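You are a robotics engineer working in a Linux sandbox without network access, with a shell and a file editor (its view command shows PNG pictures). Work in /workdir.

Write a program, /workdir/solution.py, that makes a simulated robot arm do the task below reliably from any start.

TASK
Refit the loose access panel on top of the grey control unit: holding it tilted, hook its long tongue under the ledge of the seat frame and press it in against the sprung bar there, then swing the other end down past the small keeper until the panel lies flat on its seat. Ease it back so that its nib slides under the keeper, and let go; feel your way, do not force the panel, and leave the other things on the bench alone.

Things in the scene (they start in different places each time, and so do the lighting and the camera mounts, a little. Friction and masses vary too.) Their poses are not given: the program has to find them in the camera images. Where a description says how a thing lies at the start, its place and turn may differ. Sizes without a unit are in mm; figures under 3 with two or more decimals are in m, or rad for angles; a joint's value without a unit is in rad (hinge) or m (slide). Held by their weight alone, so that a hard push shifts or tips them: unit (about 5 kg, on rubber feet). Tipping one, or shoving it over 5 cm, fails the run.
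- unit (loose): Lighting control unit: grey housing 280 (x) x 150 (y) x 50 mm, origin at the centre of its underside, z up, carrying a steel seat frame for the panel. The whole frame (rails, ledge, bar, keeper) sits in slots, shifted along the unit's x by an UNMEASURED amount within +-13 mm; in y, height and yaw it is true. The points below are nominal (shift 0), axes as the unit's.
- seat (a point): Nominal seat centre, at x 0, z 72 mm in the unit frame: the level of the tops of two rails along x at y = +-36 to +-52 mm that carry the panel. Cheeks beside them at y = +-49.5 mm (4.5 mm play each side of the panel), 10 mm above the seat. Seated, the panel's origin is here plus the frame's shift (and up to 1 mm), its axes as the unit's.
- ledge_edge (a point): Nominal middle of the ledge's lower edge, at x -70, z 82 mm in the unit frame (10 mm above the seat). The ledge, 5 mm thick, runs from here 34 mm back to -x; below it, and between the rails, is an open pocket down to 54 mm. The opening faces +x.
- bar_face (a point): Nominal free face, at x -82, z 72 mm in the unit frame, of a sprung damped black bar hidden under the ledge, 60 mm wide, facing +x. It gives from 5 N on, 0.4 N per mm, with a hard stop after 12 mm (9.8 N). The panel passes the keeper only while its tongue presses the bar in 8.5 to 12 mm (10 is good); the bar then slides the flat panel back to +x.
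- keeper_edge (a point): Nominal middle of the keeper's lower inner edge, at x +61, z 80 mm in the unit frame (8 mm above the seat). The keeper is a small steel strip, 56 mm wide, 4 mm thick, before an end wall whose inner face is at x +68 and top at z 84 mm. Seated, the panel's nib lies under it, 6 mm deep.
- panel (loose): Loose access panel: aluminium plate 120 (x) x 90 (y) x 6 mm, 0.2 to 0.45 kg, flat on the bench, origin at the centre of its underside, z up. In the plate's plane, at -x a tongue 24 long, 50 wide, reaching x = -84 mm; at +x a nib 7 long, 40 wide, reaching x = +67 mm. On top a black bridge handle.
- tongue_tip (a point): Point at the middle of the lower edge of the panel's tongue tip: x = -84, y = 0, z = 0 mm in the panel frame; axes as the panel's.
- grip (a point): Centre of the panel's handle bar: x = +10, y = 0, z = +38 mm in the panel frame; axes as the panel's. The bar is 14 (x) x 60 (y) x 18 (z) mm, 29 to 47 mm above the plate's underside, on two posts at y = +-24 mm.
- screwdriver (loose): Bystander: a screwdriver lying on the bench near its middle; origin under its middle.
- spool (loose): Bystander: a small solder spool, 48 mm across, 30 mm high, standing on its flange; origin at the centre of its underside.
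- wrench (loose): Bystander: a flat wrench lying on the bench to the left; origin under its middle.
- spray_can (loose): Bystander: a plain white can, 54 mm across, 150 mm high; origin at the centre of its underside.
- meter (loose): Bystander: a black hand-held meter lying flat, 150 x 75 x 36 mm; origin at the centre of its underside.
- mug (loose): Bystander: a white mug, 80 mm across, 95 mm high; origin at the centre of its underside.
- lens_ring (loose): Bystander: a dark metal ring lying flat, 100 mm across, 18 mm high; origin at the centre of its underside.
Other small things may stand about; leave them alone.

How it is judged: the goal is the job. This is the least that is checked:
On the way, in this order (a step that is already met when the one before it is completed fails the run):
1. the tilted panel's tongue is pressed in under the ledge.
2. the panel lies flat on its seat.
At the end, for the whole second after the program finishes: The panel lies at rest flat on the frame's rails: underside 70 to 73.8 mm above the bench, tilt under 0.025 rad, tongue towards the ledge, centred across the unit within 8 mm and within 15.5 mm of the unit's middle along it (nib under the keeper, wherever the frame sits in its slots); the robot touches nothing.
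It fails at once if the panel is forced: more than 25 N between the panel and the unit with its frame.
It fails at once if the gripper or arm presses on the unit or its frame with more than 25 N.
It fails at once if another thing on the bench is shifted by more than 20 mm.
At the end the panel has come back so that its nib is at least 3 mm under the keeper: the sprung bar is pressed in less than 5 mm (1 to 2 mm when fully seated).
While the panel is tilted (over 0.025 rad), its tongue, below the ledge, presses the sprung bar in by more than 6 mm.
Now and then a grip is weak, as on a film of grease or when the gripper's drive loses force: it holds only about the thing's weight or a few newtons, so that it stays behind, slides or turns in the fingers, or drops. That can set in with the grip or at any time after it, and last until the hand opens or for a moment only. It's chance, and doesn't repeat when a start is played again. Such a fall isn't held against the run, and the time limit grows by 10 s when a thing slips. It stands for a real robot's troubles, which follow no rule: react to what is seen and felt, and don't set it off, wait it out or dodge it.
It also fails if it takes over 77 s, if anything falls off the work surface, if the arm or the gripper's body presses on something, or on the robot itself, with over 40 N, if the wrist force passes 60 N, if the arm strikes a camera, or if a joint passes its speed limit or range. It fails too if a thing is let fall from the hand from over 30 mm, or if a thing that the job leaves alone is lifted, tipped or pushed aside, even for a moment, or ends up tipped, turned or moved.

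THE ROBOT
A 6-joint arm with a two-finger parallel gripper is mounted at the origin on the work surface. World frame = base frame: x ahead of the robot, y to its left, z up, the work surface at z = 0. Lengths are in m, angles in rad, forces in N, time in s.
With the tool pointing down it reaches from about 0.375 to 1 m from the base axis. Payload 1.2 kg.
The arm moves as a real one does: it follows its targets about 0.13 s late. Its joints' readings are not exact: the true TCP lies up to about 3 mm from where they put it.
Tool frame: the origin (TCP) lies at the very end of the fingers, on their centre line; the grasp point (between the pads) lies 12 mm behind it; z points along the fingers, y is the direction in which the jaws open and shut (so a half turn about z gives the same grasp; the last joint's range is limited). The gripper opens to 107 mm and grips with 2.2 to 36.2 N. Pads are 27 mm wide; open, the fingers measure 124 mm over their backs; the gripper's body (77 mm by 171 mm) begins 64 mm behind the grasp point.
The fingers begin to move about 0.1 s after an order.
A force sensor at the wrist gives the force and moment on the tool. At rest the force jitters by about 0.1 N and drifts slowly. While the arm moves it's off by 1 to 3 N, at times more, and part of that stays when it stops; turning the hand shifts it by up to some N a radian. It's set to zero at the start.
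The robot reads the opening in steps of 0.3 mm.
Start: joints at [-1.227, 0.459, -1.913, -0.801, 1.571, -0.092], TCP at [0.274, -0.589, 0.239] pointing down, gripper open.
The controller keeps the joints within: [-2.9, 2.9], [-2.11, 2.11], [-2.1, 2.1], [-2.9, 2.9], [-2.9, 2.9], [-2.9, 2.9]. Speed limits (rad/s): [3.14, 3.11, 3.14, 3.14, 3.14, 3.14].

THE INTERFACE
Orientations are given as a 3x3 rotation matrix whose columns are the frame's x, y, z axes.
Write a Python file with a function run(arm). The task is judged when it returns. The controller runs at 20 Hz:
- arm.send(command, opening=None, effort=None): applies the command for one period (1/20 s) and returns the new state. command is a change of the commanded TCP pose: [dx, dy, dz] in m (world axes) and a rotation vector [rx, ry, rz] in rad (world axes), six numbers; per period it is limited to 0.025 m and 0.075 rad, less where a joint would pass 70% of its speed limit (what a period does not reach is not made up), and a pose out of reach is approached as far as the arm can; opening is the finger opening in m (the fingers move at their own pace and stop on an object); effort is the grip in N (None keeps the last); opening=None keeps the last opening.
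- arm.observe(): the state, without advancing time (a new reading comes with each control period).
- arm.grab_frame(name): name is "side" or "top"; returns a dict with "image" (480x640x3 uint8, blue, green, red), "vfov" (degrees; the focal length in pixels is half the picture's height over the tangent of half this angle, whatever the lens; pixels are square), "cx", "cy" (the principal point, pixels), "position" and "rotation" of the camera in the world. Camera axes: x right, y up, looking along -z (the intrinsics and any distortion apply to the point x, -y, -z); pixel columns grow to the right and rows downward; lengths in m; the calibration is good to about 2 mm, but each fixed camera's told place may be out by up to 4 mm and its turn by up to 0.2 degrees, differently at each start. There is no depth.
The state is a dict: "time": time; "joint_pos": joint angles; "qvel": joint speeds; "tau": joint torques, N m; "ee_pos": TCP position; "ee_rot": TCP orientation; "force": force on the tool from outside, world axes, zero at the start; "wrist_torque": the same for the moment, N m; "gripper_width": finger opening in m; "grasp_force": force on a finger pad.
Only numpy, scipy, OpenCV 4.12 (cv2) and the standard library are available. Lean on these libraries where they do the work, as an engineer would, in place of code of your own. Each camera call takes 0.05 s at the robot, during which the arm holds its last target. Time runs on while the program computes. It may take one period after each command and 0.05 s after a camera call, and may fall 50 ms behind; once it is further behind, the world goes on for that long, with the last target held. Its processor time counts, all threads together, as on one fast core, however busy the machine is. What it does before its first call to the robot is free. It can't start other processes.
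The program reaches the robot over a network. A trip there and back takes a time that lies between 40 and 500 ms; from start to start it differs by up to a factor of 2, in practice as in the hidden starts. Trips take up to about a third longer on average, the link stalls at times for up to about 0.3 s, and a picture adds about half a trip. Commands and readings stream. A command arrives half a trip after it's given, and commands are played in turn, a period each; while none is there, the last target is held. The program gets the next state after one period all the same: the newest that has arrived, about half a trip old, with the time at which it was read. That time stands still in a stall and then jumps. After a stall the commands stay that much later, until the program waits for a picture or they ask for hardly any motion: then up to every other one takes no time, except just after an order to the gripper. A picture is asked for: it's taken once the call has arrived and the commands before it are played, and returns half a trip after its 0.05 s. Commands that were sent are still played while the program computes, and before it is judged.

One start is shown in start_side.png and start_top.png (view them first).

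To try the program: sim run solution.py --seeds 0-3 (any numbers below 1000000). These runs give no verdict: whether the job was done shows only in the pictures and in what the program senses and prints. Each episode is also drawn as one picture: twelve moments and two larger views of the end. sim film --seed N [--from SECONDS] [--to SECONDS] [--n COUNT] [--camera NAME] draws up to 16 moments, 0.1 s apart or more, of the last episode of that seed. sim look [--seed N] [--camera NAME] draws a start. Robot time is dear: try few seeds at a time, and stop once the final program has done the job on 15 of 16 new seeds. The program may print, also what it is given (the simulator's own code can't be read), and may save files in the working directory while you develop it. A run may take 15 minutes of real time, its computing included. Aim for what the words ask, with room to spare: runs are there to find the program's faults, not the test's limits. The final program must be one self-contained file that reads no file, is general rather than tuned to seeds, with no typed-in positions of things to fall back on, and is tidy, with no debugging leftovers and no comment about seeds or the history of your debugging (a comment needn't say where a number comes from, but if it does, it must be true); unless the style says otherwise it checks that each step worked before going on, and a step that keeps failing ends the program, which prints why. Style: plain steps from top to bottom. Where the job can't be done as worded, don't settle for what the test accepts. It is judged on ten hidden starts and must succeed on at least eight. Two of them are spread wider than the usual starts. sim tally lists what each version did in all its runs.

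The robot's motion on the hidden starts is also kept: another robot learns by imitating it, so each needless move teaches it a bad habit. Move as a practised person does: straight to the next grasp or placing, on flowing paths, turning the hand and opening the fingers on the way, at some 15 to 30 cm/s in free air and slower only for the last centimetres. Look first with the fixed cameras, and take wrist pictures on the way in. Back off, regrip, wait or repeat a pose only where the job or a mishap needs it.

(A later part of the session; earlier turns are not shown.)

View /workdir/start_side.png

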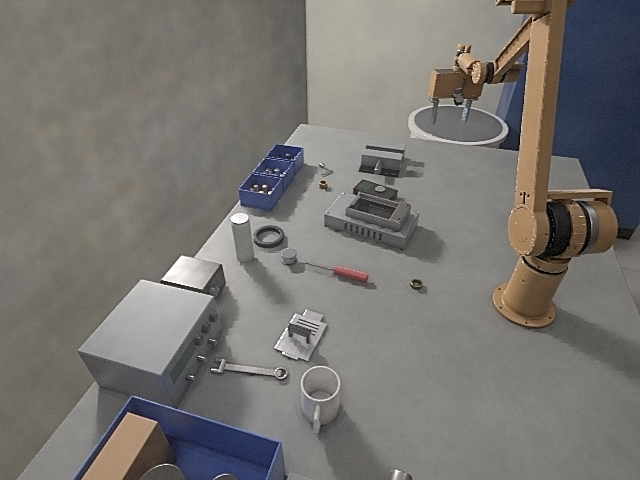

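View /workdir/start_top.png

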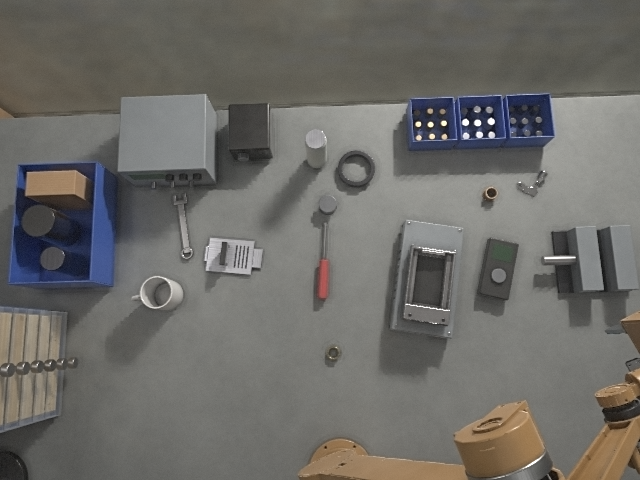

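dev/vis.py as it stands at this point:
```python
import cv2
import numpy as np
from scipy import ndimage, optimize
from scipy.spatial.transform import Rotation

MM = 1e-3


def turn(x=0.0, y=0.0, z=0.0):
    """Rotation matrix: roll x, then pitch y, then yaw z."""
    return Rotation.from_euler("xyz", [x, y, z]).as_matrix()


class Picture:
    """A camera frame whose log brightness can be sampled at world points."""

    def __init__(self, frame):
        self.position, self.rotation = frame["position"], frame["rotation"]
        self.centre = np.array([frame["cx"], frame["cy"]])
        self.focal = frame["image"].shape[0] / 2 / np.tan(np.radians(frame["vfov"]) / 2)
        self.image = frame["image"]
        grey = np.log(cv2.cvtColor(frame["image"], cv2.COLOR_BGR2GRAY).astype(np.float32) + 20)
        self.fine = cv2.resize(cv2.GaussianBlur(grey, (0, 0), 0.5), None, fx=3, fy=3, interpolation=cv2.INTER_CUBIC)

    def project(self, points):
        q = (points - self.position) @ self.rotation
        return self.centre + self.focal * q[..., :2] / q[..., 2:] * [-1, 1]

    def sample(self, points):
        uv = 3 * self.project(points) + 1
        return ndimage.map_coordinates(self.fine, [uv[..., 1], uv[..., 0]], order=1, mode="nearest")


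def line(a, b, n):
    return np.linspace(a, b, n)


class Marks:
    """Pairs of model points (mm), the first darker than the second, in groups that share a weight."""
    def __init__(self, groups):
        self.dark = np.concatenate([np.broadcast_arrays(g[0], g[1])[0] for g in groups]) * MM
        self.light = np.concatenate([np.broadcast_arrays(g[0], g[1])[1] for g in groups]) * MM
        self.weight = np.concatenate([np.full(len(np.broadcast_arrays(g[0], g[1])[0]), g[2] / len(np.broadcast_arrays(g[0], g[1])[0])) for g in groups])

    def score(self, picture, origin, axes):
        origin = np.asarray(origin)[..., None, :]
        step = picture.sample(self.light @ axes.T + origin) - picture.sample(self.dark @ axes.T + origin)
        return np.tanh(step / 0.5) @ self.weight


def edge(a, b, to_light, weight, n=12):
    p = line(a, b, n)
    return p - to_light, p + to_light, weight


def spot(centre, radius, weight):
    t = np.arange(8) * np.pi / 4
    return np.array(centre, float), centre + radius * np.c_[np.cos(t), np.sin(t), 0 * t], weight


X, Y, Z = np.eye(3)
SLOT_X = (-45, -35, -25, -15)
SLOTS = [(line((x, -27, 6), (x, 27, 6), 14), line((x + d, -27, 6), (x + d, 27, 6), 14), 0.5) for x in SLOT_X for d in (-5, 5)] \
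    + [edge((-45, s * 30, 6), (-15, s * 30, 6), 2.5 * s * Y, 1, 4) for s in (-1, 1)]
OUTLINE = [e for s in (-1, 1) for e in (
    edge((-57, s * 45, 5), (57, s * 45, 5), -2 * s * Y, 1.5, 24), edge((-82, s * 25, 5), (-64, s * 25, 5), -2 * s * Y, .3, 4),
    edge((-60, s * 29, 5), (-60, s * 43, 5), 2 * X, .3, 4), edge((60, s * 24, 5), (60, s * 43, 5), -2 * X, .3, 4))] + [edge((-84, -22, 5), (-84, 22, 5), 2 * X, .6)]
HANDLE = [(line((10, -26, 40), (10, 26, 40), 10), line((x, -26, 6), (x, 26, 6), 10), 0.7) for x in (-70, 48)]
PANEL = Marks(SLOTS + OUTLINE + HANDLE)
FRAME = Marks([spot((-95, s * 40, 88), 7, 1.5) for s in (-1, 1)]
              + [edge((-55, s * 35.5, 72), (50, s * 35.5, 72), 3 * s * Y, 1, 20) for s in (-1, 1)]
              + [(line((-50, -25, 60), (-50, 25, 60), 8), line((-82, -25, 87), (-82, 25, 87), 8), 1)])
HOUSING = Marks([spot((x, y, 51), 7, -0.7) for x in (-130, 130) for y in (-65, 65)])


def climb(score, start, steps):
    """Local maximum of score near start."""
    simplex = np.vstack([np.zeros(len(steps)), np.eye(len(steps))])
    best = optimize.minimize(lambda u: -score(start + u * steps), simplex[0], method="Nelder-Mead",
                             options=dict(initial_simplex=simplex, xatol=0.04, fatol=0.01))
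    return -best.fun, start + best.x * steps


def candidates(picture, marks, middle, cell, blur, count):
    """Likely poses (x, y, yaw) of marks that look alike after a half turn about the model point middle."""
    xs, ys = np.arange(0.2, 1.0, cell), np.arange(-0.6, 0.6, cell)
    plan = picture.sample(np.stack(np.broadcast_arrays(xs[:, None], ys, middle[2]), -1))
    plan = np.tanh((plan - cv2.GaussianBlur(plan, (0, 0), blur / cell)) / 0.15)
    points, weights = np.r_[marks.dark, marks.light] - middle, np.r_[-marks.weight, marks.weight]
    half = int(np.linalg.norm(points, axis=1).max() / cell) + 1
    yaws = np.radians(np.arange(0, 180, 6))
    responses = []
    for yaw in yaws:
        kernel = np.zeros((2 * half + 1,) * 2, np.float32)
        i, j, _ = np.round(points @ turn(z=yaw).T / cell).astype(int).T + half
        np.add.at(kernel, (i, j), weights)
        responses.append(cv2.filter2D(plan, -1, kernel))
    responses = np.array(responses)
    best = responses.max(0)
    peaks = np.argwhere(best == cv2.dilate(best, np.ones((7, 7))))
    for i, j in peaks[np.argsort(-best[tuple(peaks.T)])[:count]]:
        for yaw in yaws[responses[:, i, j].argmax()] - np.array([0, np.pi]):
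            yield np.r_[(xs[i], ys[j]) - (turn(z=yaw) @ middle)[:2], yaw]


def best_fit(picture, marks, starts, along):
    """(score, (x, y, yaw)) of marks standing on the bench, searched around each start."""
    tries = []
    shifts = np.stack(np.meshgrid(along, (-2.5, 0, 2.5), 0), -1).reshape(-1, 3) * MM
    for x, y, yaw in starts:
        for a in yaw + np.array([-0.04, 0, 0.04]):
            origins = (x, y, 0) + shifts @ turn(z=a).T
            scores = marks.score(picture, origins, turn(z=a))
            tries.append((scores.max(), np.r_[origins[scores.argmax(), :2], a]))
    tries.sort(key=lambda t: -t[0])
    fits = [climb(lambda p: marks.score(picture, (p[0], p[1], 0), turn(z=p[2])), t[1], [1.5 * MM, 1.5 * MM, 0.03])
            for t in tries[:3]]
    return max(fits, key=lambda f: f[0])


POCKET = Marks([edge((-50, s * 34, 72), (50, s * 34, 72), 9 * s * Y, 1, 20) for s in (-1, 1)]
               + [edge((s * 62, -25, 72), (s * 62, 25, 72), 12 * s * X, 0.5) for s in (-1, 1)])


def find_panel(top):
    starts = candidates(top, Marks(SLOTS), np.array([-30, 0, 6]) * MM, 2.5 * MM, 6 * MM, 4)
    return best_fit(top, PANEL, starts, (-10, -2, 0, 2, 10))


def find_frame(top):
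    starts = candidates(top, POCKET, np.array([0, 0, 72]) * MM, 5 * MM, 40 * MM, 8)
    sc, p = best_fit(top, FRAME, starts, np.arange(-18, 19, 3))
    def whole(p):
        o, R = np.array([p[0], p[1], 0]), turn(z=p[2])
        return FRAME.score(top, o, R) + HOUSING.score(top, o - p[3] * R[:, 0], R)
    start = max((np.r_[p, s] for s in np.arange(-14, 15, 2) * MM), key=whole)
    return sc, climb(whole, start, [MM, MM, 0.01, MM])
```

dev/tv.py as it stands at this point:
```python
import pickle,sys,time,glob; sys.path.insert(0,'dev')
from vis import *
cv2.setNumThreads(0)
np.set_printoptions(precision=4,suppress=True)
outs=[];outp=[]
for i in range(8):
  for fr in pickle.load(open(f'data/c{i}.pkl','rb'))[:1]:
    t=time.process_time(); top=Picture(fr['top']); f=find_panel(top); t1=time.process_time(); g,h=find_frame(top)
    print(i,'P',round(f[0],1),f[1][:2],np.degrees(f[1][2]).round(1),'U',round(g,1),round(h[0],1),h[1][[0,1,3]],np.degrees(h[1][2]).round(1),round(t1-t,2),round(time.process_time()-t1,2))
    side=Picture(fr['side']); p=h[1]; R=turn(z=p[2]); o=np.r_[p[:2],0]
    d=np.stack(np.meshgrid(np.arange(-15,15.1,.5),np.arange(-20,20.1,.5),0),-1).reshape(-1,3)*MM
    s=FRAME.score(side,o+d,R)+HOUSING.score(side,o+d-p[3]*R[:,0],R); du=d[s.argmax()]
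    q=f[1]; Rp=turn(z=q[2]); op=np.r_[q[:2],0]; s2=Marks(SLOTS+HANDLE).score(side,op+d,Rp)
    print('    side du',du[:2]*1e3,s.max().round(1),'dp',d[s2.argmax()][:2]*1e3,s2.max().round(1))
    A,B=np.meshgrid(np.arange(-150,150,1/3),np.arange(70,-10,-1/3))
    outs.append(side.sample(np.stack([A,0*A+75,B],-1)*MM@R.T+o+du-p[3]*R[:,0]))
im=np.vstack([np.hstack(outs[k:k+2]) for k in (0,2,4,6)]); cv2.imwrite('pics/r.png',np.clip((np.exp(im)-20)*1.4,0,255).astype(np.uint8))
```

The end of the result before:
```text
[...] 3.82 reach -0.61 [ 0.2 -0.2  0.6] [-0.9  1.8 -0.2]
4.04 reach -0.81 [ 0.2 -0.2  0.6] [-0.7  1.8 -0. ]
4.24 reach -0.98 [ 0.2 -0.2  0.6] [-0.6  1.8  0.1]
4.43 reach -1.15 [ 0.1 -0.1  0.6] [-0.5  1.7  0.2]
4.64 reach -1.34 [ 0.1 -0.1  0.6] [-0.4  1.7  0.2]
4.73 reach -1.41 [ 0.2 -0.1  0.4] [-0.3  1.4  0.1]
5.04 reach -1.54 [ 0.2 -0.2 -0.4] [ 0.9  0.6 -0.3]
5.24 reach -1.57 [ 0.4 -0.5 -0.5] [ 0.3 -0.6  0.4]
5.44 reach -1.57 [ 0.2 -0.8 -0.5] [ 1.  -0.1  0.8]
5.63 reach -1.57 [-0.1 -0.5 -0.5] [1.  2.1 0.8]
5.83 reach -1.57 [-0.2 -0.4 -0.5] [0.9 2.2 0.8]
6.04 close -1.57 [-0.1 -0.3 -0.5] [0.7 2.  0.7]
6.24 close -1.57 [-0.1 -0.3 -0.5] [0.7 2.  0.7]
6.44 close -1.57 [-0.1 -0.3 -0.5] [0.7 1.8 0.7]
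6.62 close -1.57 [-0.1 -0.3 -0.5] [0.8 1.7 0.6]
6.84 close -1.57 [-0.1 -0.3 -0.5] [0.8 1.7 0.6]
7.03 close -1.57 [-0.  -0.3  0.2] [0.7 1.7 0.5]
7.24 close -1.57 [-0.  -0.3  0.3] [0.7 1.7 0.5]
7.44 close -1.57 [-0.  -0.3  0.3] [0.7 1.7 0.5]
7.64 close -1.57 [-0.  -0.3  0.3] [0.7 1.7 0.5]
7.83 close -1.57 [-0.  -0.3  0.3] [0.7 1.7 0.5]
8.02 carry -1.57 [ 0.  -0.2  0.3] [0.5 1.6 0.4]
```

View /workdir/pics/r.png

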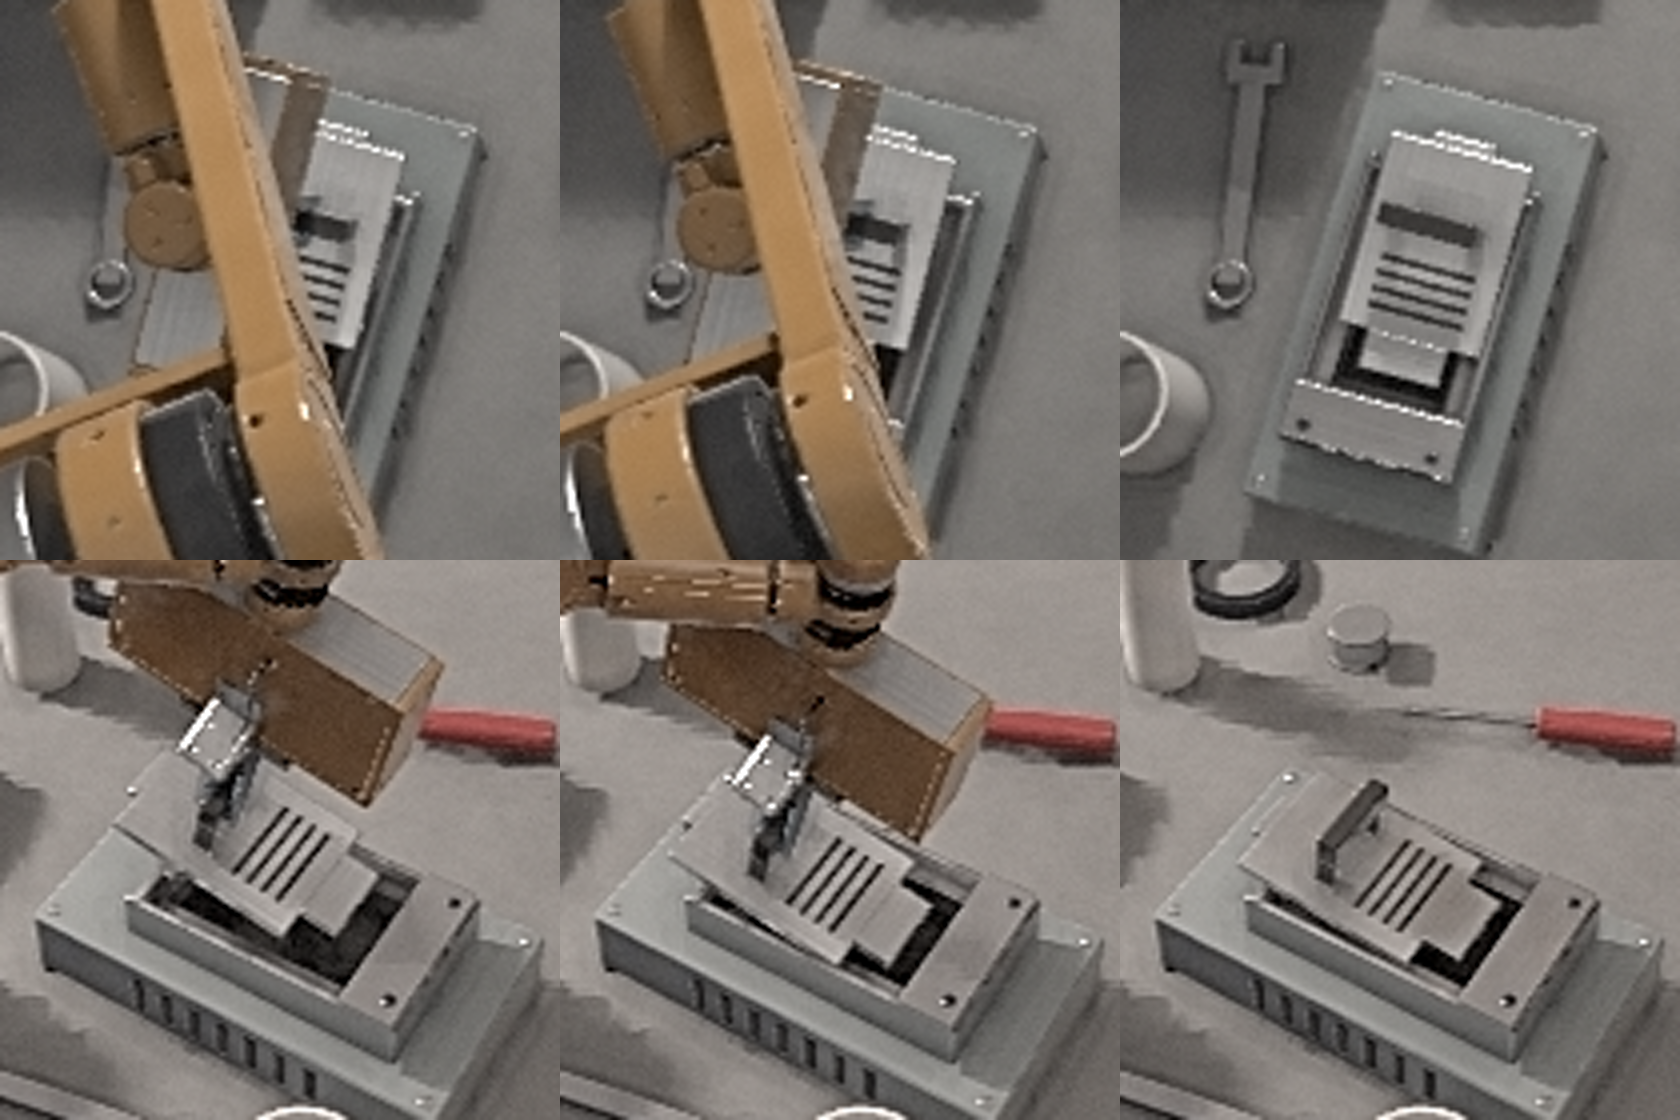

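```bash
cd /workdir; cat > solution.py <<'E'
"""Refit the access panel: find it and its frame, pick it up, and feel it into its seat.

Lengths in the panel's and the frame's own axes are in mm, world lengths in m.
"""
from collections import deque
from itertools import product

import cv2
import numpy as np
from scipy import ndimage, optimize
from scipy.spatial.transform import Rotation

MM = 1e-3
DT = 0.05
X, Y, Z = np.eye(3)


class Mishap(Exception):
    """A step did not work; letting go and looking again may mend it."""


class GiveUp(Exception):
    """The job cannot go on."""


def turn(x=0.0, y=0.0, z=0.0):
    """Rotation matrix: roll x, then pitch y, then yaw z."""
    return Rotation.from_euler("xyz", [x, y, z]).as_matrix()


def rotvec(rot):
    return Rotation.from_matrix(rot).as_rotvec()


# ---------------------------------------------------------------- seeing

class Picture:
    """A camera frame whose log brightness can be sampled at world points."""

    def __init__(self, frame):
        self.position, self.rotation = frame["position"], frame["rotation"]
        self.centre = np.array([frame["cx"], frame["cy"]])
        self.focal = frame["image"].shape[0] / 2 / np.tan(np.radians(frame["vfov"]) / 2)
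        grey = np.log(cv2.cvtColor(frame["image"], cv2.COLOR_BGR2GRAY).astype(np.float32) + 20)
        self.fine = cv2.resize(cv2.GaussianBlur(grey, (0, 0), 0.5), None, fx=3, fy=3, interpolation=cv2.INTER_CUBIC)

    def project(self, points):
        q = (points - self.position) @ self.rotation
        return self.centre + self.focal * q[..., :2] / q[..., 2:] * [-1, 1]

    def sample(self, points):
        uv = 3 * self.project(points) + 1
        return ndimage.map_coordinates(self.fine, [uv[..., 1], uv[..., 0]], order=1, mode="nearest")


class Marks:
    """A thing's look: groups of (darker points, lighter points, weight), in mm in its own axes."""

    def __init__(self, groups):
        self.dark = np.concatenate([dark for dark, _, _ in groups]) * MM
        self.light = np.concatenate([light for _, light, _ in groups]) * MM
        self.weight = np.concatenate([np.full(len(dark), weight / len(dark)) for dark, _, weight in groups])

    def score(self, picture, origin, axes):
        """How well the picture shows the marks at this pose; origin may be a list of places."""
        origin = np.asarray(origin)[..., None, :]
        step = picture.sample(self.light @ axes.T + origin) - picture.sample(self.dark @ axes.T + origin)
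        return np.tanh(step / 0.5) @ self.weight


def stripe(start, end, to_light, weight, count=12):
    """A dark line with something lighter at the offset to_light."""
    points = np.linspace(start, end, count)
    return points, points + to_light, weight


def edge(start, end, to_light, weight, count=12):
    points = np.linspace(start, end, count)
    return points - to_light, points + to_light, weight


def spot(centre, weight):
    """A screw head: dark for a positive weight, bright for a negative one."""
    angles = np.arange(8) * np.pi / 4
    return np.tile(centre, (8, 1)), centre + 7 * np.c_[np.cos(angles), np.sin(angles), 0 * angles], weight


SIDES = (-1, 1)
SLOTS = ([stripe((x, -27, 6), (x, 27, 6), 5 * s * X, 0.5) for x in (-45, -35, -25, -15) for s in SIDES]
         + [edge((-45, 30 * s, 6), (-15, 30 * s, 6), 2.5 * s * Y, 1, 4) for s in SIDES])
OUTLINE = ([edge((-57, 45 * s, 5), (57, 45 * s, 5), -2 * s * Y, 1.5, 24) for s in SIDES]
           + [edge((-82, 25 * s, 5), (-64, 25 * s, 5), -2 * s * Y, 0.3, 4) for s in SIDES]
           + [edge((60 * e, 29 * s, 5), (60 * e, 43 * s, 5), -2 * e * X, 0.3, 4) for s in SIDES for e in SIDES]
           + [edge((-84, -22, 5), (-84, 22, 5), 2 * X, 0.6)])
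PANEL = Marks(SLOTS + OUTLINE + [stripe((10, -26, 40), (10, 26, 40), (x, 0, -34), 0.7) for x in (-63, 38)])
POCKET = Marks([edge((-50, 34 * s, 72), (50, 34 * s, 72), 9 * s * Y, 1, 20) for s in SIDES]
               + [edge((62 * s, -25, 72), (62 * s, 25, 72), 12 * s * X, 0.5) for s in SIDES])
FRAME = Marks([spot((-95, 40 * s, 88), 1.5) for s in SIDES]
              + [edge((-55, 35.5 * s, 72), (50, 35.5 * s, 72), 3 * s * Y, 1, 20) for s in SIDES]
              + [stripe((-50, -25, 60), (-50, 25, 60), (-32, 0, 27), 1, 8)])
HOUSING = Marks([spot((130 * e, 65 * s, 51), -0.7) for e in SIDES for s in SIDES])


def vents(side):
    """The seven vents in the housing's wall at +y (side 1) or -y (side -1)."""
    y = 75 * side
    return Marks([stripe((x, y, 17), (x, y, 38), 8 * s * X, 0.3, 4) for x in range(-60, 61, 20) for s in SIDES]
                 + [edge((-60, y, 27.5 + 14 * s), (60, y, 27.5 + 14 * s), 3 * s * Z, 1.5, 7) for s in SIDES])


def handle(picture, origin, axes):
    """The outline of the panel's handle bar as this camera sees it."""
    view = (picture.position - origin) @ axes
    along = [29 if s * view[0] > 0 else 47 for s in SIDES]
    across = [29 if s * view[1] > 0 else 47 for s in SIDES]
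    return ([edge((10 + 7 * s, -17, z), (10 + 7 * s, 17, z), 3 * s * X, 1, 8) for s, z in zip(SIDES, along)]
            + [edge((6, 30 * s, z), (14, 30 * s, z), 3 * s * Y, 0.5, 3) for s, z in zip(SIDES, across)])


def grid(xs, ys):
    """Horizontal offsets in m from ranges in mm."""
    return np.stack(np.meshgrid(xs, ys, 0), -1).reshape(-1, 3) * MM


def climb(score, start, steps):
    """(value, place) of the maximum of score near start."""
    simplex = np.vstack([np.zeros(len(steps)), np.eye(len(steps))])
    best = optimize.minimize(lambda u: -score(start + u * steps), simplex[0], method="Nelder-Mead",
                             options=dict(initial_simplex=simplex, xatol=0.05, fatol=0.01))
    return -best.fun, start + best.x * steps


def candidates(picture, marks, middle, cell, blur, count, level=0.0):
    """Likely (origin, yaw) of marks that look alike after a half turn about their point middle."""
    middle = np.array(middle) * MM
    xs, ys = np.arange(0.25, 0.9, cell), np.arange(-0.55, 0.55, cell)
    plan = picture.sample(np.stack(np.broadcast_arrays(xs[:, None], ys, level + middle[2]), -1))
    plan = np.tanh((plan - cv2.GaussianBlur(plan, (0, 0), blur / cell)) / 0.15)
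    points, weights = np.r_[marks.dark, marks.light] - middle, np.r_[-marks.weight, marks.weight]
    half = int(np.linalg.norm(points, axis=1).max() / cell) + 1
    yaws = np.radians(np.arange(0, 180, 6))
    responses = np.zeros((len(yaws), *plan.shape), np.float32)
    for yaw, response in zip(yaws, responses):
        kernel = np.zeros((2 * half + 1,) * 2, np.float32)
        i, j, _ = np.round(points @ turn(z=yaw).T / cell).astype(int).T + half
        np.add.at(kernel, (i, j), weights)
        response[:] = cv2.filter2D(plan, -1, kernel)
    best = responses.max(0)
    peaks = np.argwhere(best == cv2.dilate(best, np.ones((7, 7))))
    for i, j in peaks[np.argsort(-best[tuple(peaks.T)])[:count]]:
        for yaw in yaws[responses[:, i, j].argmax()] - np.array([0, np.pi]):
            yield np.array([xs[i], ys[j], level + middle[2]]) - turn(z=yaw) @ middle, yaw


def level_fit(picture, marks, starts, shifts):
    """(score, origin, yaw) of the best level pose of the marks around the given starts."""
    tries = []
    for (origin, yaw), swerve in product(starts, (-0.04, 0, 0.04)):
        axes = turn(z=yaw + swerve)
        origins = origin + shifts @ axes.T
        scores = marks.score(picture, origins, axes)
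        tries.append((scores.max(), origins[scores.argmax()], yaw + swerve))
    fits = []
    for _, origin, yaw in sorted(tries, key=lambda t: -t[0])[:3]:
        score, (x, y, yaw) = climb(lambda p: marks.score(picture, (p[0], p[1], origin[2]), turn(z=p[2])),
                                   np.r_[origin[:2], yaw], [1.5 * MM, 1.5 * MM, 0.03])
        fits.append((score, np.array([x, y, origin[2]]), yaw))
    return max(fits, key=lambda fit: fit[0])


def find_frame(top, side):
    """Pose of the seat frame (origin on the bench under the seat) and the position corrections for both cameras."""
    starts = candidates(top, POCKET, (0, 0, 72), 5 * MM, 40 * MM, 6)
    score, origin, yaw = level_fit(top, FRAME, starts, grid(np.arange(-21, 22, 3), np.arange(-9, 10, 3)))
    if score < 4.2:
        raise Mishap("the seat frame is not to be seen")

    def with_housing(p):
        place, axes = np.r_[p[:2], 0], turn(z=p[2])
        return FRAME.score(top, place, axes) + HOUSING.score(top, place - p[3] * axes[:, 0], axes)

    start = max((np.r_[origin[:2], yaw, shift] for shift in np.arange(-14, 15, 2) * MM), key=with_housing)
    _, (x, y, yaw, shift) = climb(with_housing, start, [MM, MM, 0.01, MM])
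    origin, axes = np.array([x, y, 0]), turn(z=yaw)

    # The cameras' told places differ a little from the true ones: settle on a place between their two views,
    # trusting the slanting side view less along its line of sight.
    housing = origin - shift * axes[:, 0]
    wall = vents(np.sign((side.position - origin) @ axes[:, 1]))
    gaps = grid(np.arange(-10, 11), np.arange(-14, 15))
    gap = gaps[np.argmax(FRAME.score(side, origin + gaps, axes) + HOUSING.score(side, housing + gaps, axes)
                         + wall.score(side, housing + gaps, axes))]
    sight = (origin - side.position) * (1, 1, 0)
    sight /= np.linalg.norm(sight)
    share = 0.5 * gap - 0.25 * (gap @ sight) * sight
    return (origin + share, axes), {"top": share, "side": share - gap}


def find_panel(top):
    """Pose of the panel lying flat on the bench."""
    starts = candidates(top, Marks(SLOTS), (-30, 0, 6), 2.5 * MM, 6 * MM, 4)
    score, origin, yaw = level_fit(top, PANEL, starts, grid((-10, -2, 0, 2, 10), (-2.5, 0, 2.5)))
    if score < 5.5:
        raise Mishap("the panel is not to be seen")
    return origin, turn(z=yaw)


def find_stray_panel(top, side):
    """Pose of the panel lying at any height and slant, from both cameras."""
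    starts = list(candidates(top, Marks(SLOTS), (-30, 0, 6), 2.5 * MM, 6 * MM, 4, level=40 * MM))
    fits = []
    for level in np.array([0, 27, 54, 80]) * MM:
        slid = [(o + (top.position - o) * (level - o[2]) / (top.position[2] - o[2]), yaw) for o, yaw in starts]
        _, origin, yaw = level_fit(top, PANEL, slid, grid((-10, -2, 0, 2, 10), (-2.5, 0, 2.5)))
        axes = turn(z=yaw)
        above = Marks(SLOTS + OUTLINE + handle(top, origin, axes))
        aside = Marks(SLOTS + handle(side, origin, axes))
        ray = (top.position - origin) / (top.position[2] - origin[2])

        def pose(p):
            return origin + (p[0], p[1], 0) + p[2] * ray, axes @ turn(*p[3:])

        def both(p):
            return above.score(top, *pose(p)) + aside.score(side, *pose(p))

        steps = np.array([MM, MM, 3 * MM, 0.06, 0.06, 0.015])
        _, best = climb(lambda p: above.score(top, *pose(p * (1, 1, 0, 1, 1, 1))), np.zeros(6), steps)
        best = max((np.r_[best[:2], rise, best[3:]] for rise in np.arange(-16, 17, 2) * MM), key=both)
        score, best = climb(both, best, steps)
        fits.append((score, *pose(best)))
    score, origin, axes = max(fits, key=lambda fit: fit[0])
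    if score < 8:
        raise GiveUp("the panel is not to be seen with its handle up")
    if origin[2] < 5 * MM and axes[2, 2] > np.cos(0.1):
        return find_panel(top)
    return origin, axes


def corrected(picture, corrections, name):
    picture.position = picture.position + corrections[name]
    return picture


# ---------------------------------------------------------------- the arm

AXES = np.array([Z, Y, -Y, Y, Z, -Y])
SHOULDER, SIDESTEP, UPPER, FORE, WRIST, HAND = 0.2636, 0.06, 0.5184, 0.3792, 0.1538, 0.2178
LINKS = np.array([SHOULDER * Z + SIDESTEP * Y, UPPER * Z, FORE * Z, WRIST * Z, 0 * Z, -HAND * Y])
FLANGE = np.array([Z, -X, -Y]).T
LIMITS = np.array([2.9, 2.11, 2.1, 2.9, 2.9, 2.9]) - 0.03
# The wrist link points outward at the start, and the hand then reaches no nearer than about 0.6 m.
# Folded inward it serves from 0.375 to about 0.7 m. The value is the sign of joint 5.
OUTWARD, INWARD = 1, -1
EASY_RADIUS = {OUTWARD: 0.75, INWARD: 0.5}


def forward(joints):
    pos, rot = np.zeros(3), np.eye(3)
    for step, link in zip(Rotation.from_rotvec(AXES * joints[:, None]).as_matrix(), LINKS):
        rot = rot @ step
        pos = pos + rot @ link
    return pos, rot @ FLANGE


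def inverse(pos, rot, wrist, limits=LIMITS):
    """Joint angles for a TCP pose with the wrist outward or inward; None if out of reach."""
    centre = pos - HAND * rot[:, 2]
    base = np.arctan2(centre[1], centre[0]) - np.arcsin(SIDESTEP / np.hypot(*centre[:2]))
    centre, pointing = centre @ turn(z=base), rot[:, 2] @ turn(z=base)
    pitch = np.arctan2(-wrist * pointing[2], wrist * pointing[0]) % (2 * np.pi)
    out, up = centre[0] - WRIST * np.sin(pitch), centre[2] - SHOULDER - WRIST * np.cos(pitch)
    cosine = (out ** 2 + up ** 2 - UPPER ** 2 - FORE ** 2) / (2 * UPPER * FORE)
    if abs(cosine) > 0.97:
        return None
    elbow = np.arccos(cosine)
    lean = np.arctan2(out, up) - np.arctan2(FORE * np.sin(elbow), UPPER + FORE * cosine)
    joints = np.array([base, lean, -elbow, pitch - lean - elbow, wrist * np.arccos(-pointing[1]), 0])
    rest = forward(joints)[1].T @ rot
    joints[5] = np.arctan2(rest[1, 0], rest[0, 0])
    return joints if np.all(abs(joints) < limits) else None


def waypoint(pos, rot, wrist):
    """Joint angles for a pose in free air, drawn along the radius into reach if need be."""
    easy = np.r_[pos[:2] * EASY_RADIUS[wrist] / np.hypot(*pos[:2]), pos[2]]
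    for place in np.linspace(pos, easy, 50):
        joints = inverse(place, rot, wrist, LIMITS + 0.01)
        if joints is not None:
            return joints
    raise GiveUp("a waypoint is out of the arm's reach")


def blend(points, times, width=6):
    """One point a period along a polyline with rounded corners and a soft start and stop."""
    knots = np.r_[0, np.cumsum(times)]
    ticks = np.arange(-width, np.ceil(knots[-1] / DT) + width + 1) * DT
    path = np.stack([np.interp(ticks, knots, column) for column in np.transpose(points)], 1)
    for origin in (0, -1):
        path = ndimage.uniform_filter1d(path, width, axis=0, mode="nearest", origin=origin)
    return path[2:-1]


class Hand:
    """Absolute TCP targets on top of the controller's relative commands."""

    def __init__(self, arm):
        self.arm = arm
        self.state = arm.observe()
        self.pos, self.rot = self.state["ee_pos"], self.state["ee_rot"]
        self.sent = deque([(self.pos, self.rot)] * 20, 20)
        self.wrenches = deque(maxlen=12)
        # What the controller dropped from the commands, mostly where the wrist folds over.
        self.lost_pos, self.lost_rot = np.zeros(3), np.eye(3)

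    @property
    def wrist(self):
        return int(np.sign(self.state["joint_pos"][4]))

    def go(self, pos, rot, **fingers):
        self.pos, self.rot = pos, rot
        new, old = (pos - self.lost_pos, rot @ self.lost_rot.T), self.sent[-1]
        self.state = self.arm.send(np.r_[new[0] - old[0], rotvec(new[1] @ old[1].T)], **fingers)
        self.sent.append(new)
        self.wrenches.append(np.r_[self.state["force"], self.state["wrist_torque"]])

    def wait(self, seconds, until=lambda: False, **fingers):
        """Hold the target until the condition is met; False if it was not in time."""
        for _ in range(round(seconds / DT)):
            self.go(self.pos, self.rot, **fingers)
            if until():
                return True
        return False

    def make_up(self):
        """Steer out the sideways and angular gap between the moving hand and the path it was sent."""
        pos, rot = map(np.array, zip(*self.sent))
        gaps = np.c_[self.state["ee_pos"] - pos - self.lost_pos,
                     0.2 * rotvec((rot @ self.lost_rot).transpose(0, 2, 1) @ self.state["ee_rot"])]
        starts, steps = gaps[:-1], np.diff(gaps, axis=0)
        gaps = starts + steps * np.clip(-(starts * steps).sum(1) / ((steps ** 2).sum(1) + 1e-12), 0, 1)[:, None]
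        gap = 0.25 * gaps[np.linalg.norm(gaps, axis=1).argmin()]
        self.lost_pos = self.lost_pos + gap[:3] * (1, 1, 0)
        self.lost_rot = self.lost_rot @ Rotation.from_rotvec(gap[3:] / 0.2).as_matrix()

    def take_stock(self):
        """At rest: take the measured pose as the target."""
        self.pos, self.rot = self.state["ee_pos"], self.state["ee_rot"]
        self.lost_pos, self.lost_rot = self.pos - self.sent[-1][0], self.sent[-1][1].T @ self.rot

    def travel(self, legs, watch=lambda: None, **fingers):
        """Flow through legs of (joint angles, speed in m/s)."""
        stops, times = [inverse(self.pos, self.rot, self.wrist, np.inf)], []
        for joints, speed in legs:
            pos, rot = map(np.array, zip(*map(forward, np.linspace(stops[-1], joints, 7))))
            length = np.linalg.norm(np.diff(pos, axis=0), axis=1).sum()
            angle = 6 * np.linalg.norm(rotvec(rot[1:] @ rot[:-1].transpose(0, 2, 1)), axis=1).max()
            times.append(max(length / speed, angle / 1.35, abs(joints - stops[-1]).max() / 1.7, DT))
            stops.append(joints)
        folds = stops[0][4] * stops[-1][4] < 0
        for joints in blend(stops, times):
            self.go(*forward(joints), **fingers)
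            if folds:
                self.make_up()
            watch()


# ---------------------------------------------------------------- the job

GRIP = np.array([10.0, 0.0, 26.0])     # the TCP in the panel's axes, with the pads on the handle bar
OPENING, EFFORT, BAR_WIDTH = 0.05, 36.0, 0.014
CLEAR = 0.165                          # a height above everything that stands on the bench
SENSOR = 0.19                          # the wrist sensor's distance behind the TCP

# A stance of the panel in the frame: x of the tongue's tip, y, z of the plate's lower front edge, tilt.
TIP, ACROSS, EDGE, TILT = range(4)
SLANT = 0.22
RAILS, BAR_FACE = 72.0, -82.0
HOVER = np.array([-50.0, 0.0, 104.0, SLANT])
PRESS = 10.8                           # tongue travel from first touch: the bar's 10 mm and some give in the grip
YIELD = np.array([-0.42, 0.0, 0.0, -0.002])     # extra command that makes up for the arm's give, per N of push


def stance_pose(frame, stance):
    """World pose of the panel at a stance."""
    tip, across, height, tilt = stance
    origin = np.array([tip + 84 * np.cos(tilt) + 6 * np.sin(tilt), across, height + 60 * np.sin(tilt)])
    return frame[0] + frame[1] @ origin * MM, frame[1] @ turn(y=-tilt)


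def pose_stance(frame, origin, axes):
    origin, axes = (origin - frame[0]) @ frame[1] / MM, frame[1].T @ axes
    return np.array([(origin + axes @ (-84, 0, 6))[0], origin[1], (origin + axes @ (-60, 0, 0))[2],
                     np.arcsin(axes[2, 0])])


def in_frame(frame, panel):
    """Whether the panel lies along the frame between its cheeks."""
    tip, across, height, _ = pose_stance(frame, *panel)
    return panel[1][:, 0] @ frame[1][:, 0] > np.cos(0.15) and abs(across) < 12 and -100 < tip < -30 and height > 60


def seated(frame, panel):
    tip, across, height, tilt = pose_stance(frame, *panel)
    return in_frame(frame, panel) and abs(tip + 84) < 4 and abs(tilt) < 0.045 and abs(height - RAILS) < 4


class Grasp:
    """The hand's pose on the panel, jaws across the handle bar, and the wrist's fold at the panel and at the frame."""

    def __init__(self, way, pick_wrist, fit_wrist):
        self.point = GRIP * MM
        self.axes = turn(z=way * np.pi / 2) @ np.diag([1.0, -1.0, -1.0])
        self.pick_wrist, self.fit_wrist = pick_wrist, fit_wrist

    def tool(self, origin, axes):
        return origin + axes @ self.point, axes @ self.axes

    def panel(self, pos, rot):
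        axes = rot @ self.axes.T
        return pos - axes @ self.point, axes


def choose_grasp(hand, panel, frame):
    """The grasp that reaches the panel and the whole fitting with the least turning."""
    fitting = [stance_pose(frame, stance) for stance in (HOVER, (-97, 0, RAILS, SLANT), (-84, 0, RAILS, -0.02))]
    options = []
    for grasp in (Grasp(*choice) for choice in product(SIDES, (INWARD, OUTWARD), (INWARD, OUTWARD))):
        stops = [inverse(*grasp.tool(*panel), grasp.pick_wrist)]
        stops += [inverse(*grasp.tool(*pose), grasp.fit_wrist) for pose in fitting]
        if all(joints is not None for joints in stops):
            empty, laden = abs(stops[0] - hand.state["joint_pos"]), abs(stops[1] - stops[0])
            options.append((empty.sum() + 2 * laden.sum(), grasp))
    if not options:
        raise GiveUp("the panel or the frame is out of the arm's reach")
    return min(options, key=lambda option: option[0])[1]


def grip_is_firm(hand):
    return hand.state["grasp_force"] > 0.6 * EFFORT and abs(hand.state["gripper_width"] - BAR_WIDTH) < 1.5 * MM


def check_still_held(hand):
    if hand.state["gripper_width"] < BAR_WIDTH - 5 * MM:
        raise Mishap("the panel slipped out of the fingers")


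def pick(hand, grasp, panel):
    """Reach down over the handle and close on it."""
    pos, rot = grasp.tool(*panel)
    above = pos - 0.05 * rot[:, 2]
    route = [(np.r_[above[:2], max(CLEAR + 0.015, above[2] + 0.02)], 0.3), (above, 0.22),
             (pos - 0.015 * rot[:, 2], 0.15), (pos, 0.08)]
    hand.travel([(waypoint(place, rot, grasp.pick_wrist), speed) for place, speed in route], opening=OPENING)
    for _ in range(2):
        if hand.wait(1.5, lambda: grip_is_firm(hand), opening=0.0, effort=EFFORT):
            break
        check_still_held(hand)
        hand.wait(1.0, lambda: hand.state["gripper_width"] > 0.025, opening=0.03)
    else:
        raise Mishap("the fingers get no firm grip on the handle")
    hand.take_stock()
    grasp.point[1:] = ((hand.pos - panel[0]) @ panel[1])[1:]


def carry(hand, grasp, panel, frame):
    """Bring the panel over the frame, tilted."""
    if in_frame(frame, panel):
        tip, across, height, _ = pose_stance(frame, *panel)
        route = [((tip, across, height + 2, SLANT), 0.03), ((max(tip, -58), across, height + 3, SLANT), 0.04)]
        legs = [(waypoint(*grasp.tool(*stance_pose(frame, stance)), grasp.pick_wrist), speed)
                for stance, speed in route]
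    else:
        top = CLEAR + 0.03 * (grasp.pick_wrist != grasp.fit_wrist)
        origin, axes = panel
        legs = [(waypoint(*grasp.tool(np.r_[origin[:2], height], axes), grasp.pick_wrist), speed)
                for height, speed in (((origin[2] + top) / 2, 0.18), (top, 0.25))]
        over = stance_pose(frame, (HOVER[TIP], 0, top / MM, SLANT))
        legs.append((waypoint(*grasp.tool(*over), grasp.fit_wrist), 0.28))
    legs.append((waypoint(*grasp.tool(*stance_pose(frame, HOVER)), grasp.fit_wrist), 0.16))
    hand.travel(legs, watch=lambda: check_still_held(hand))
    if grasp.pick_wrist != grasp.fit_wrist:
        hand.wait(0.7)
        hand.take_stock()


class Feel:
    """Slow moves of the held panel in the frame's axes, with the load that it meets."""

    def __init__(self, hand, grasp, frame):
        self.hand, self.grasp, self.frame = hand, grasp, frame
        self.target = pose_stance(frame, *grasp.panel(hand.pos, hand.rot))
        self.tare()

    def tare(self):
        """Take the readings of a moment ago as no load."""
        self.zero = np.median(list(self.hand.wrenches)[:-3], axis=0)

    @property
    def stance(self):
        return pose_stance(self.frame, *self.grasp.panel(self.hand.state["ee_pos"], self.hand.state["ee_rot"]))

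    @property
    def load(self):
        """Force and moment in the frame's axes."""
        return (self.hand.wrenches[-1] - self.zero).reshape(2, 3) @ self.frame[1]

    @property
    def push(self):
        """The force along the frame, taken from the moment, which is the steadier reading."""
        return -self.load[1, 1] / (SENSOR + 0.04)

    def step(self):
        self.hand.go(*self.grasp.tool(*stance_pose(self.frame, self.target)))
        check_still_held(self.hand)

    def towards(self, goal, axis, speed, lead):
        """Move the target in a line to goal, yielding after each period.

        Along the axis it moves at speed and stays within lead of the measured stance, which bounds
        the force on meeting something however late the readings are.
        """
        way, start = np.asarray(goal) - self.target, self.target.copy()
        length, done, stuck = max(abs(way[axis]), 1e-9), 0.0, 0
        while done < length:
            room = lead - (self.target - self.stance)[axis] * np.sign(way[axis])
            advance = np.clip(min(speed * DT, room / 2), 0, length - done)
            stuck = stuck + 1 if advance < 0.1 * speed * DT else 0
            if stuck > 1.5 / DT:
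                raise Mishap("the panel is stuck")
            done = min(length, done + advance + 1e-9)
            self.target = start + way * done / length
            self.step()
            yield

    def linger(self, seconds):
        for _ in range(round(seconds / DT)):
            self.step()
            yield

    def check_grip(self):
        if not grip_is_firm(self.hand):
            raise Mishap("the grip has gone weak")


def lower_to_contact(feel, across):
    """Lower the tilted panel until it touches; returns the height of its front edge there."""
    for goal, speed, lead in (((-54, across, 87, SLANT), 35, 10), ((-62, across, RAILS - 9, SLANT), 9, 3.5)):
        if feel.target[EDGE] > goal[EDGE]:
            for _ in feel.towards(goal, EDGE, speed, lead):
                feel.tare()
                if feel.load[0, 2] > (4 if speed > 10 else 2.5):
                    return feel.stance[EDGE]
    raise Mishap("the panel did not meet the rails")


def touch_rails(feel):
    """Rest the plate's front edge on the rails, stepping off a cheek if it lands on one; returns their height."""
    across = 0.0
    for _ in range(3):
        height = lower_to_contact(feel, across)
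        feel.target[EDGE] = height + 1.5
        if height < RAILS + 5:
            return height
        force, moment = max((feel.load for _ in feel.linger(0.4)), key=lambda load: load[0, 2])
        arm = (moment[0] - (SENSOR + 0.04) * force[1]) / max(force[2], 1.0) / MM
        if abs(arm) < 15 or height > RAILS + 15:
            break
        feel.check_grip()
        across -= 5 * np.sign(arm)
        for _ in feel.towards((feel.target[TIP], across, height + 2, SLANT), ACROSS, 15, 6):
            pass
        for _ in feel.linger(0.2):
            pass
    raise Mishap("the panel does not come down between the cheeks")


def press_bar(feel):
    """Slide the tongue under the ledge and press the bar in; returns the tip's x at first touch."""
    for _ in feel.towards(np.r_[BAR_FACE - 14, feel.target[1:]], TIP, 20, 6.5):
        feel.check_grip()
        if feel.push > 2.5 and feel.load[0, 0] > 1.5 and feel.stance[TIP] < -63:
            break
    else:
        raise Mishap("the tongue did not meet the bar")
    touch = feel.stance[TIP]
    for _ in feel.towards(np.r_[touch - PRESS + 9 * YIELD[TIP], feel.target[1:]], TIP, 20, 7):
        feel.check_grip()
        if feel.push > 13:
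            raise Mishap("the tongue is blocked")
    return touch


def swing_down(feel, touch, rails):
    """Swing the nib past the keeper, keeping the bar pressed, until the panel lies on the rails."""
    trim, waited = 0.0, 0
    flat = 9 * YIELD[TILT]
    while feel.target[TILT] > flat:
        tip, _, _, tilt = feel.stance
        short = tip - (touch - PRESS)
        if feel.target[TILT] < SLANT - 0.04:
            trim = np.clip(trim - 0.06 * short, -2.5, 2.5)
        at_keeper = feel.target[TILT] < 0.14
        rate = 0 if at_keeper and short > 1.5 else np.clip((0.06 - (tilt - feel.target[TILT])) / 2, 0, 0.2 * DT)
        waited = waited + 1 if rate < 0.02 * DT else 0
        feel.target[TIP] = touch - PRESS + 9 * YIELD[TIP] + trim
        feel.target[TILT] = max(flat, feel.target[TILT] - rate)
        feel.step()
        feel.check_grip()
        if waited > 1.5 / DT or feel.push > 14 or (tilt > 0.04 and feel.load[0, 2] > 9):
            raise Mishap("the nib does not pass the keeper")
    for _ in feel.towards((*feel.target[:EDGE], rails - 4, flat), EDGE, 5, 2):
        if feel.load[0, 2] > 5:
            break
    _, _, height, tilt = feel.stance
    if feel.load[0, 2] < 5 or abs(height - rails) > 2.5 or tilt > 0.03:
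        raise Mishap("the panel does not lie flat on the rails")
    feel.target[EDGE] = height


def ease_back(feel, touch):
    """Let the bar slide the nib under the keeper."""
    goal = np.array([touch - 1.5, *feel.target[ACROSS:TILT], 0]) + 5 * YIELD
    for _ in feel.towards(goal, TIP, 16, 3):
        feel.check_grip()
    if not feel.hand.wait(0.8, lambda: feel.stance[TIP] > touch - 3.5):
        raise Mishap("the nib does not slide under the keeper")
    feel.check_grip()


def let_go(hand, rise):
    """Open the fingers; returns the legs that lift them off the handle."""
    if not hand.wait(1.5, lambda: hand.state["gripper_width"] > BAR_WIDTH + 4 * MM, opening=OPENING):
        raise GiveUp("the fingers do not open")
    off = hand.pos - 0.025 * hand.rot[:, 2]
    return [(waypoint(off, hand.rot, hand.wrist), 0.12), (waypoint(off + rise * Z, hand.rot, hand.wrist), 0.22)]


def stand_aside(hand):
    """Let go and swing the arm out of the cameras' view of the place where the hand was."""
    legs = let_go(hand, max(0.01, CLEAR - hand.pos[2]))
    hand.travel(legs + [(legs[-1][0] - (0.7, 0, 0, 0, 0, 0), 0.3)])


def first_look(arm):
    """Poses of the frame and the panel, and the cameras' corrections."""
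    for _ in range(3):
        top, side = Picture(arm.grab_frame("top")), Picture(arm.grab_frame("side"))
        try:
            frame, corrections = find_frame(top, side)
            return frame, find_panel(corrected(top, corrections, "top")), corrections
        except Mishap as mishap:
            reason = str(mishap)
    raise GiveUp(reason)


def refit(arm):
    hand = Hand(arm)
    frame, panel, corrections = first_look(arm)
    for _ in range(4):
        try:
            grasp = choose_grasp(hand, panel, frame)
            pick(hand, grasp, panel)
            carry(hand, grasp, panel, frame)
            feel = Feel(hand, grasp, frame)
            rails = touch_rails(feel)
            touch = press_bar(feel)
            swing_down(feel, touch, rails)
            ease_back(feel, touch)
            hand.travel(let_go(hand, 0.04))
            return
        except Mishap as mishap:
            print(f"{hand.state['time']:.1f} s: {mishap}; looking again")
        stand_aside(hand)
        panel = find_stray_panel(*(corrected(Picture(arm.grab_frame(name)), corrections, name)
                                   for name in ("top", "side")))
        if seated(frame, panel):
            return
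    raise GiveUp("four tries did not seat the panel")


def run(arm):
    cv2.setNumThreads(0)
    try:
        refit(arm)
        print("The panel is seated.")
    except GiveUp as reason:
        print(f"Stopped: {reason}.")
E
cat > dev/tv.py <<'E'
import pickle,sys,time,glob; sys.path.insert(0,'.')
from solution import *
cv2.setNumThreads(0)
np.set_printoptions(precision=3,suppress=True,linewidth=170)
eul=lambda R:Rotation.from_matrix(R).as_euler('xyz')
import solution
for i in range(8):
    fr=pickle.load(open(f'data/c{i}.pkl','rb'))[0]
    t=time.process_time(); top,side=Picture(fr['top']),Picture(fr['side']); F,c=find_frame(top,side); corrected(top,c,'top'); corrected(side,c,'side'); P=find_panel(top); t1=time.process_time()
    fp=solution.find_panel; solution.find_panel=lambda t:None
    src=open('solution.py').read().replace("if origin[2] < 5 * MM and","print('   score',round(score,1),[round(f[0],1) for f in fits])\n    if False and"); ns={}; exec(src,ns)
    S=ns['find_stray_panel'](top,side)
    print(i,F[0],(c['top']-c['side'])*1e3,P[0],(S[0]-P[0])*1e3,eul(P[1].T@S[1]),round(t1-t,2),round(time.process_time()-t1,2))
for n in('535117','519174'):
    L,Pc,I=pickle.load(open(f'data/e{n}.pkl','rb')); F,c=find_frame(Picture(Pc[0][0]['top']),Picture(Pc[0][0]['side']))
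    S=ns['find_stray_panel'](*(corrected(Picture(Pc[-1][0][k]),c,k) for k in('top','side'))); print(pose_stance(F,*S),eul(F[1].T@S[1]))
# wrist camera corners
s=Picture(Pc[1][0]['side']); st=Pc[1][1]; x0,y0=s.project(np.r_[I['U'][:2],.12]).astype(int)
for u,v in((178,745),(215,697),(252,727),(217,778)):
    uv=np.array([x0-70+u/4,y0-70+(v-560)/4]); d=s.rotation@np.r_[(uv-s.centre)/s.focal*[1,-1],-1]
    o=(s.position-st['ee_pos'])@st['ee_rot']; d=d@st['ee_rot']
    print([(o+d*(yy-o[1])/d[1])*1e3 for yy in(-.02,.02)])
E
python3 dev/tv.py 2>&1 | sed 's/np.float64//g'
```

```text
   score 16.5 [(16.5), (12.8), (10.0), (9.4)]
0 [0.563 0.243 0.   ] [-9.  1.  0.] [ 0.547 -0.079  0.   ] [ 0.805 -0.135 -1.725] [-0.002  0.001  0.001] 0.55 0.66
   score 18.5 [(18.5), (18.5), (9.9), (9.9)]
1 [ 0.579 -0.27   0.   ] [ 1. -5.  0.] [0.63  0.215 0.   ] [0.206 0.051 0.011] [-0.015  0.02  -0.001] 0.5 0.73
   score 13.1 [(13.1), (11.1), (8.4), (8.0)]
2 [ 0.474 -0.196  0.   ] [-2.  0.  0.] [0.589 0.081 0.   ] [ 0.118 -0.116 -1.814] [0.002 0.015 0.003] 0.52 0.72
   score 11.6 [(11.6), (10.9), (9.8), (9.8)]
3 [0.65  0.075 0.   ] [1. 5. 0.] [ 0.514 -0.277  0.   ] [ 0.36  -0.478 -2.755] [-0.026  0.008  0.002] 0.53 0.77
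   score 12.6 [(12.6), (10.8), (9.2), (9.2)]
4 [0.524 0.271 0.   ] [-2.  5.  0.] [ 0.519 -0.173  0.   ] [ 0.545 -0.297 -1.858] [-0.01   0.009  0.003] 0.55 0.77
   score 17.0 [(17.0), (9.9), (10.0), (8.8)]
5 [ 0.453 -0.307  0.   ] [1. 2. 0.] [0.653 0.202 0.   ] [-0.351 -0.332  0.694] [-0.01   0.009  0.004] 0.48 0.71
   score 18.0 [(18.0), (12.6), (9.2), (8.4)]
6 [ 0.619 -0.199  0.   ] [2. 2. 0.] [ 0.464  0.215 -0.   ] [ 0.254  0.167 -0.767] [-0.011 -0.014  0.002] 0.54 0.88
   score 15.5 [(15.5), (11.2), (10.0), (8.8)]
7 [0.425 0.224 0.   ] [2. 4. 0.] [ 0.536 -0.115  0.   ] [-0.397  0.018  0.713] [0.007 0.015 0.001] 0.52 0.92
   score 13.1 [(6.6), (6.6), (13.1), (13.1)]
[-83.024   0.745  73.114   0.019] [ 0.039 -0.019 -0.007]
   score 17.9 [(11.3), (11.2), (14.4), (17.9)]
[-51.482  -2.751  73.98    0.144] [ 0.008 -0.144 -0.007]
[array([-55.111, -20.   , -92.592]), array([-141.831,   20.   , -217.039])]
[array([ -22.01 ,  -20.   , -101.197]), array([-114.729,   20.   , -224.085])]
[array([ 43.189, -20.   ,  -8.656]), array([ -61.347,   20.   , -148.316])]
[array([  8.946, -20.   ,   6.79 ]), array([ -89.384,   20.   , -135.67 ])]
```

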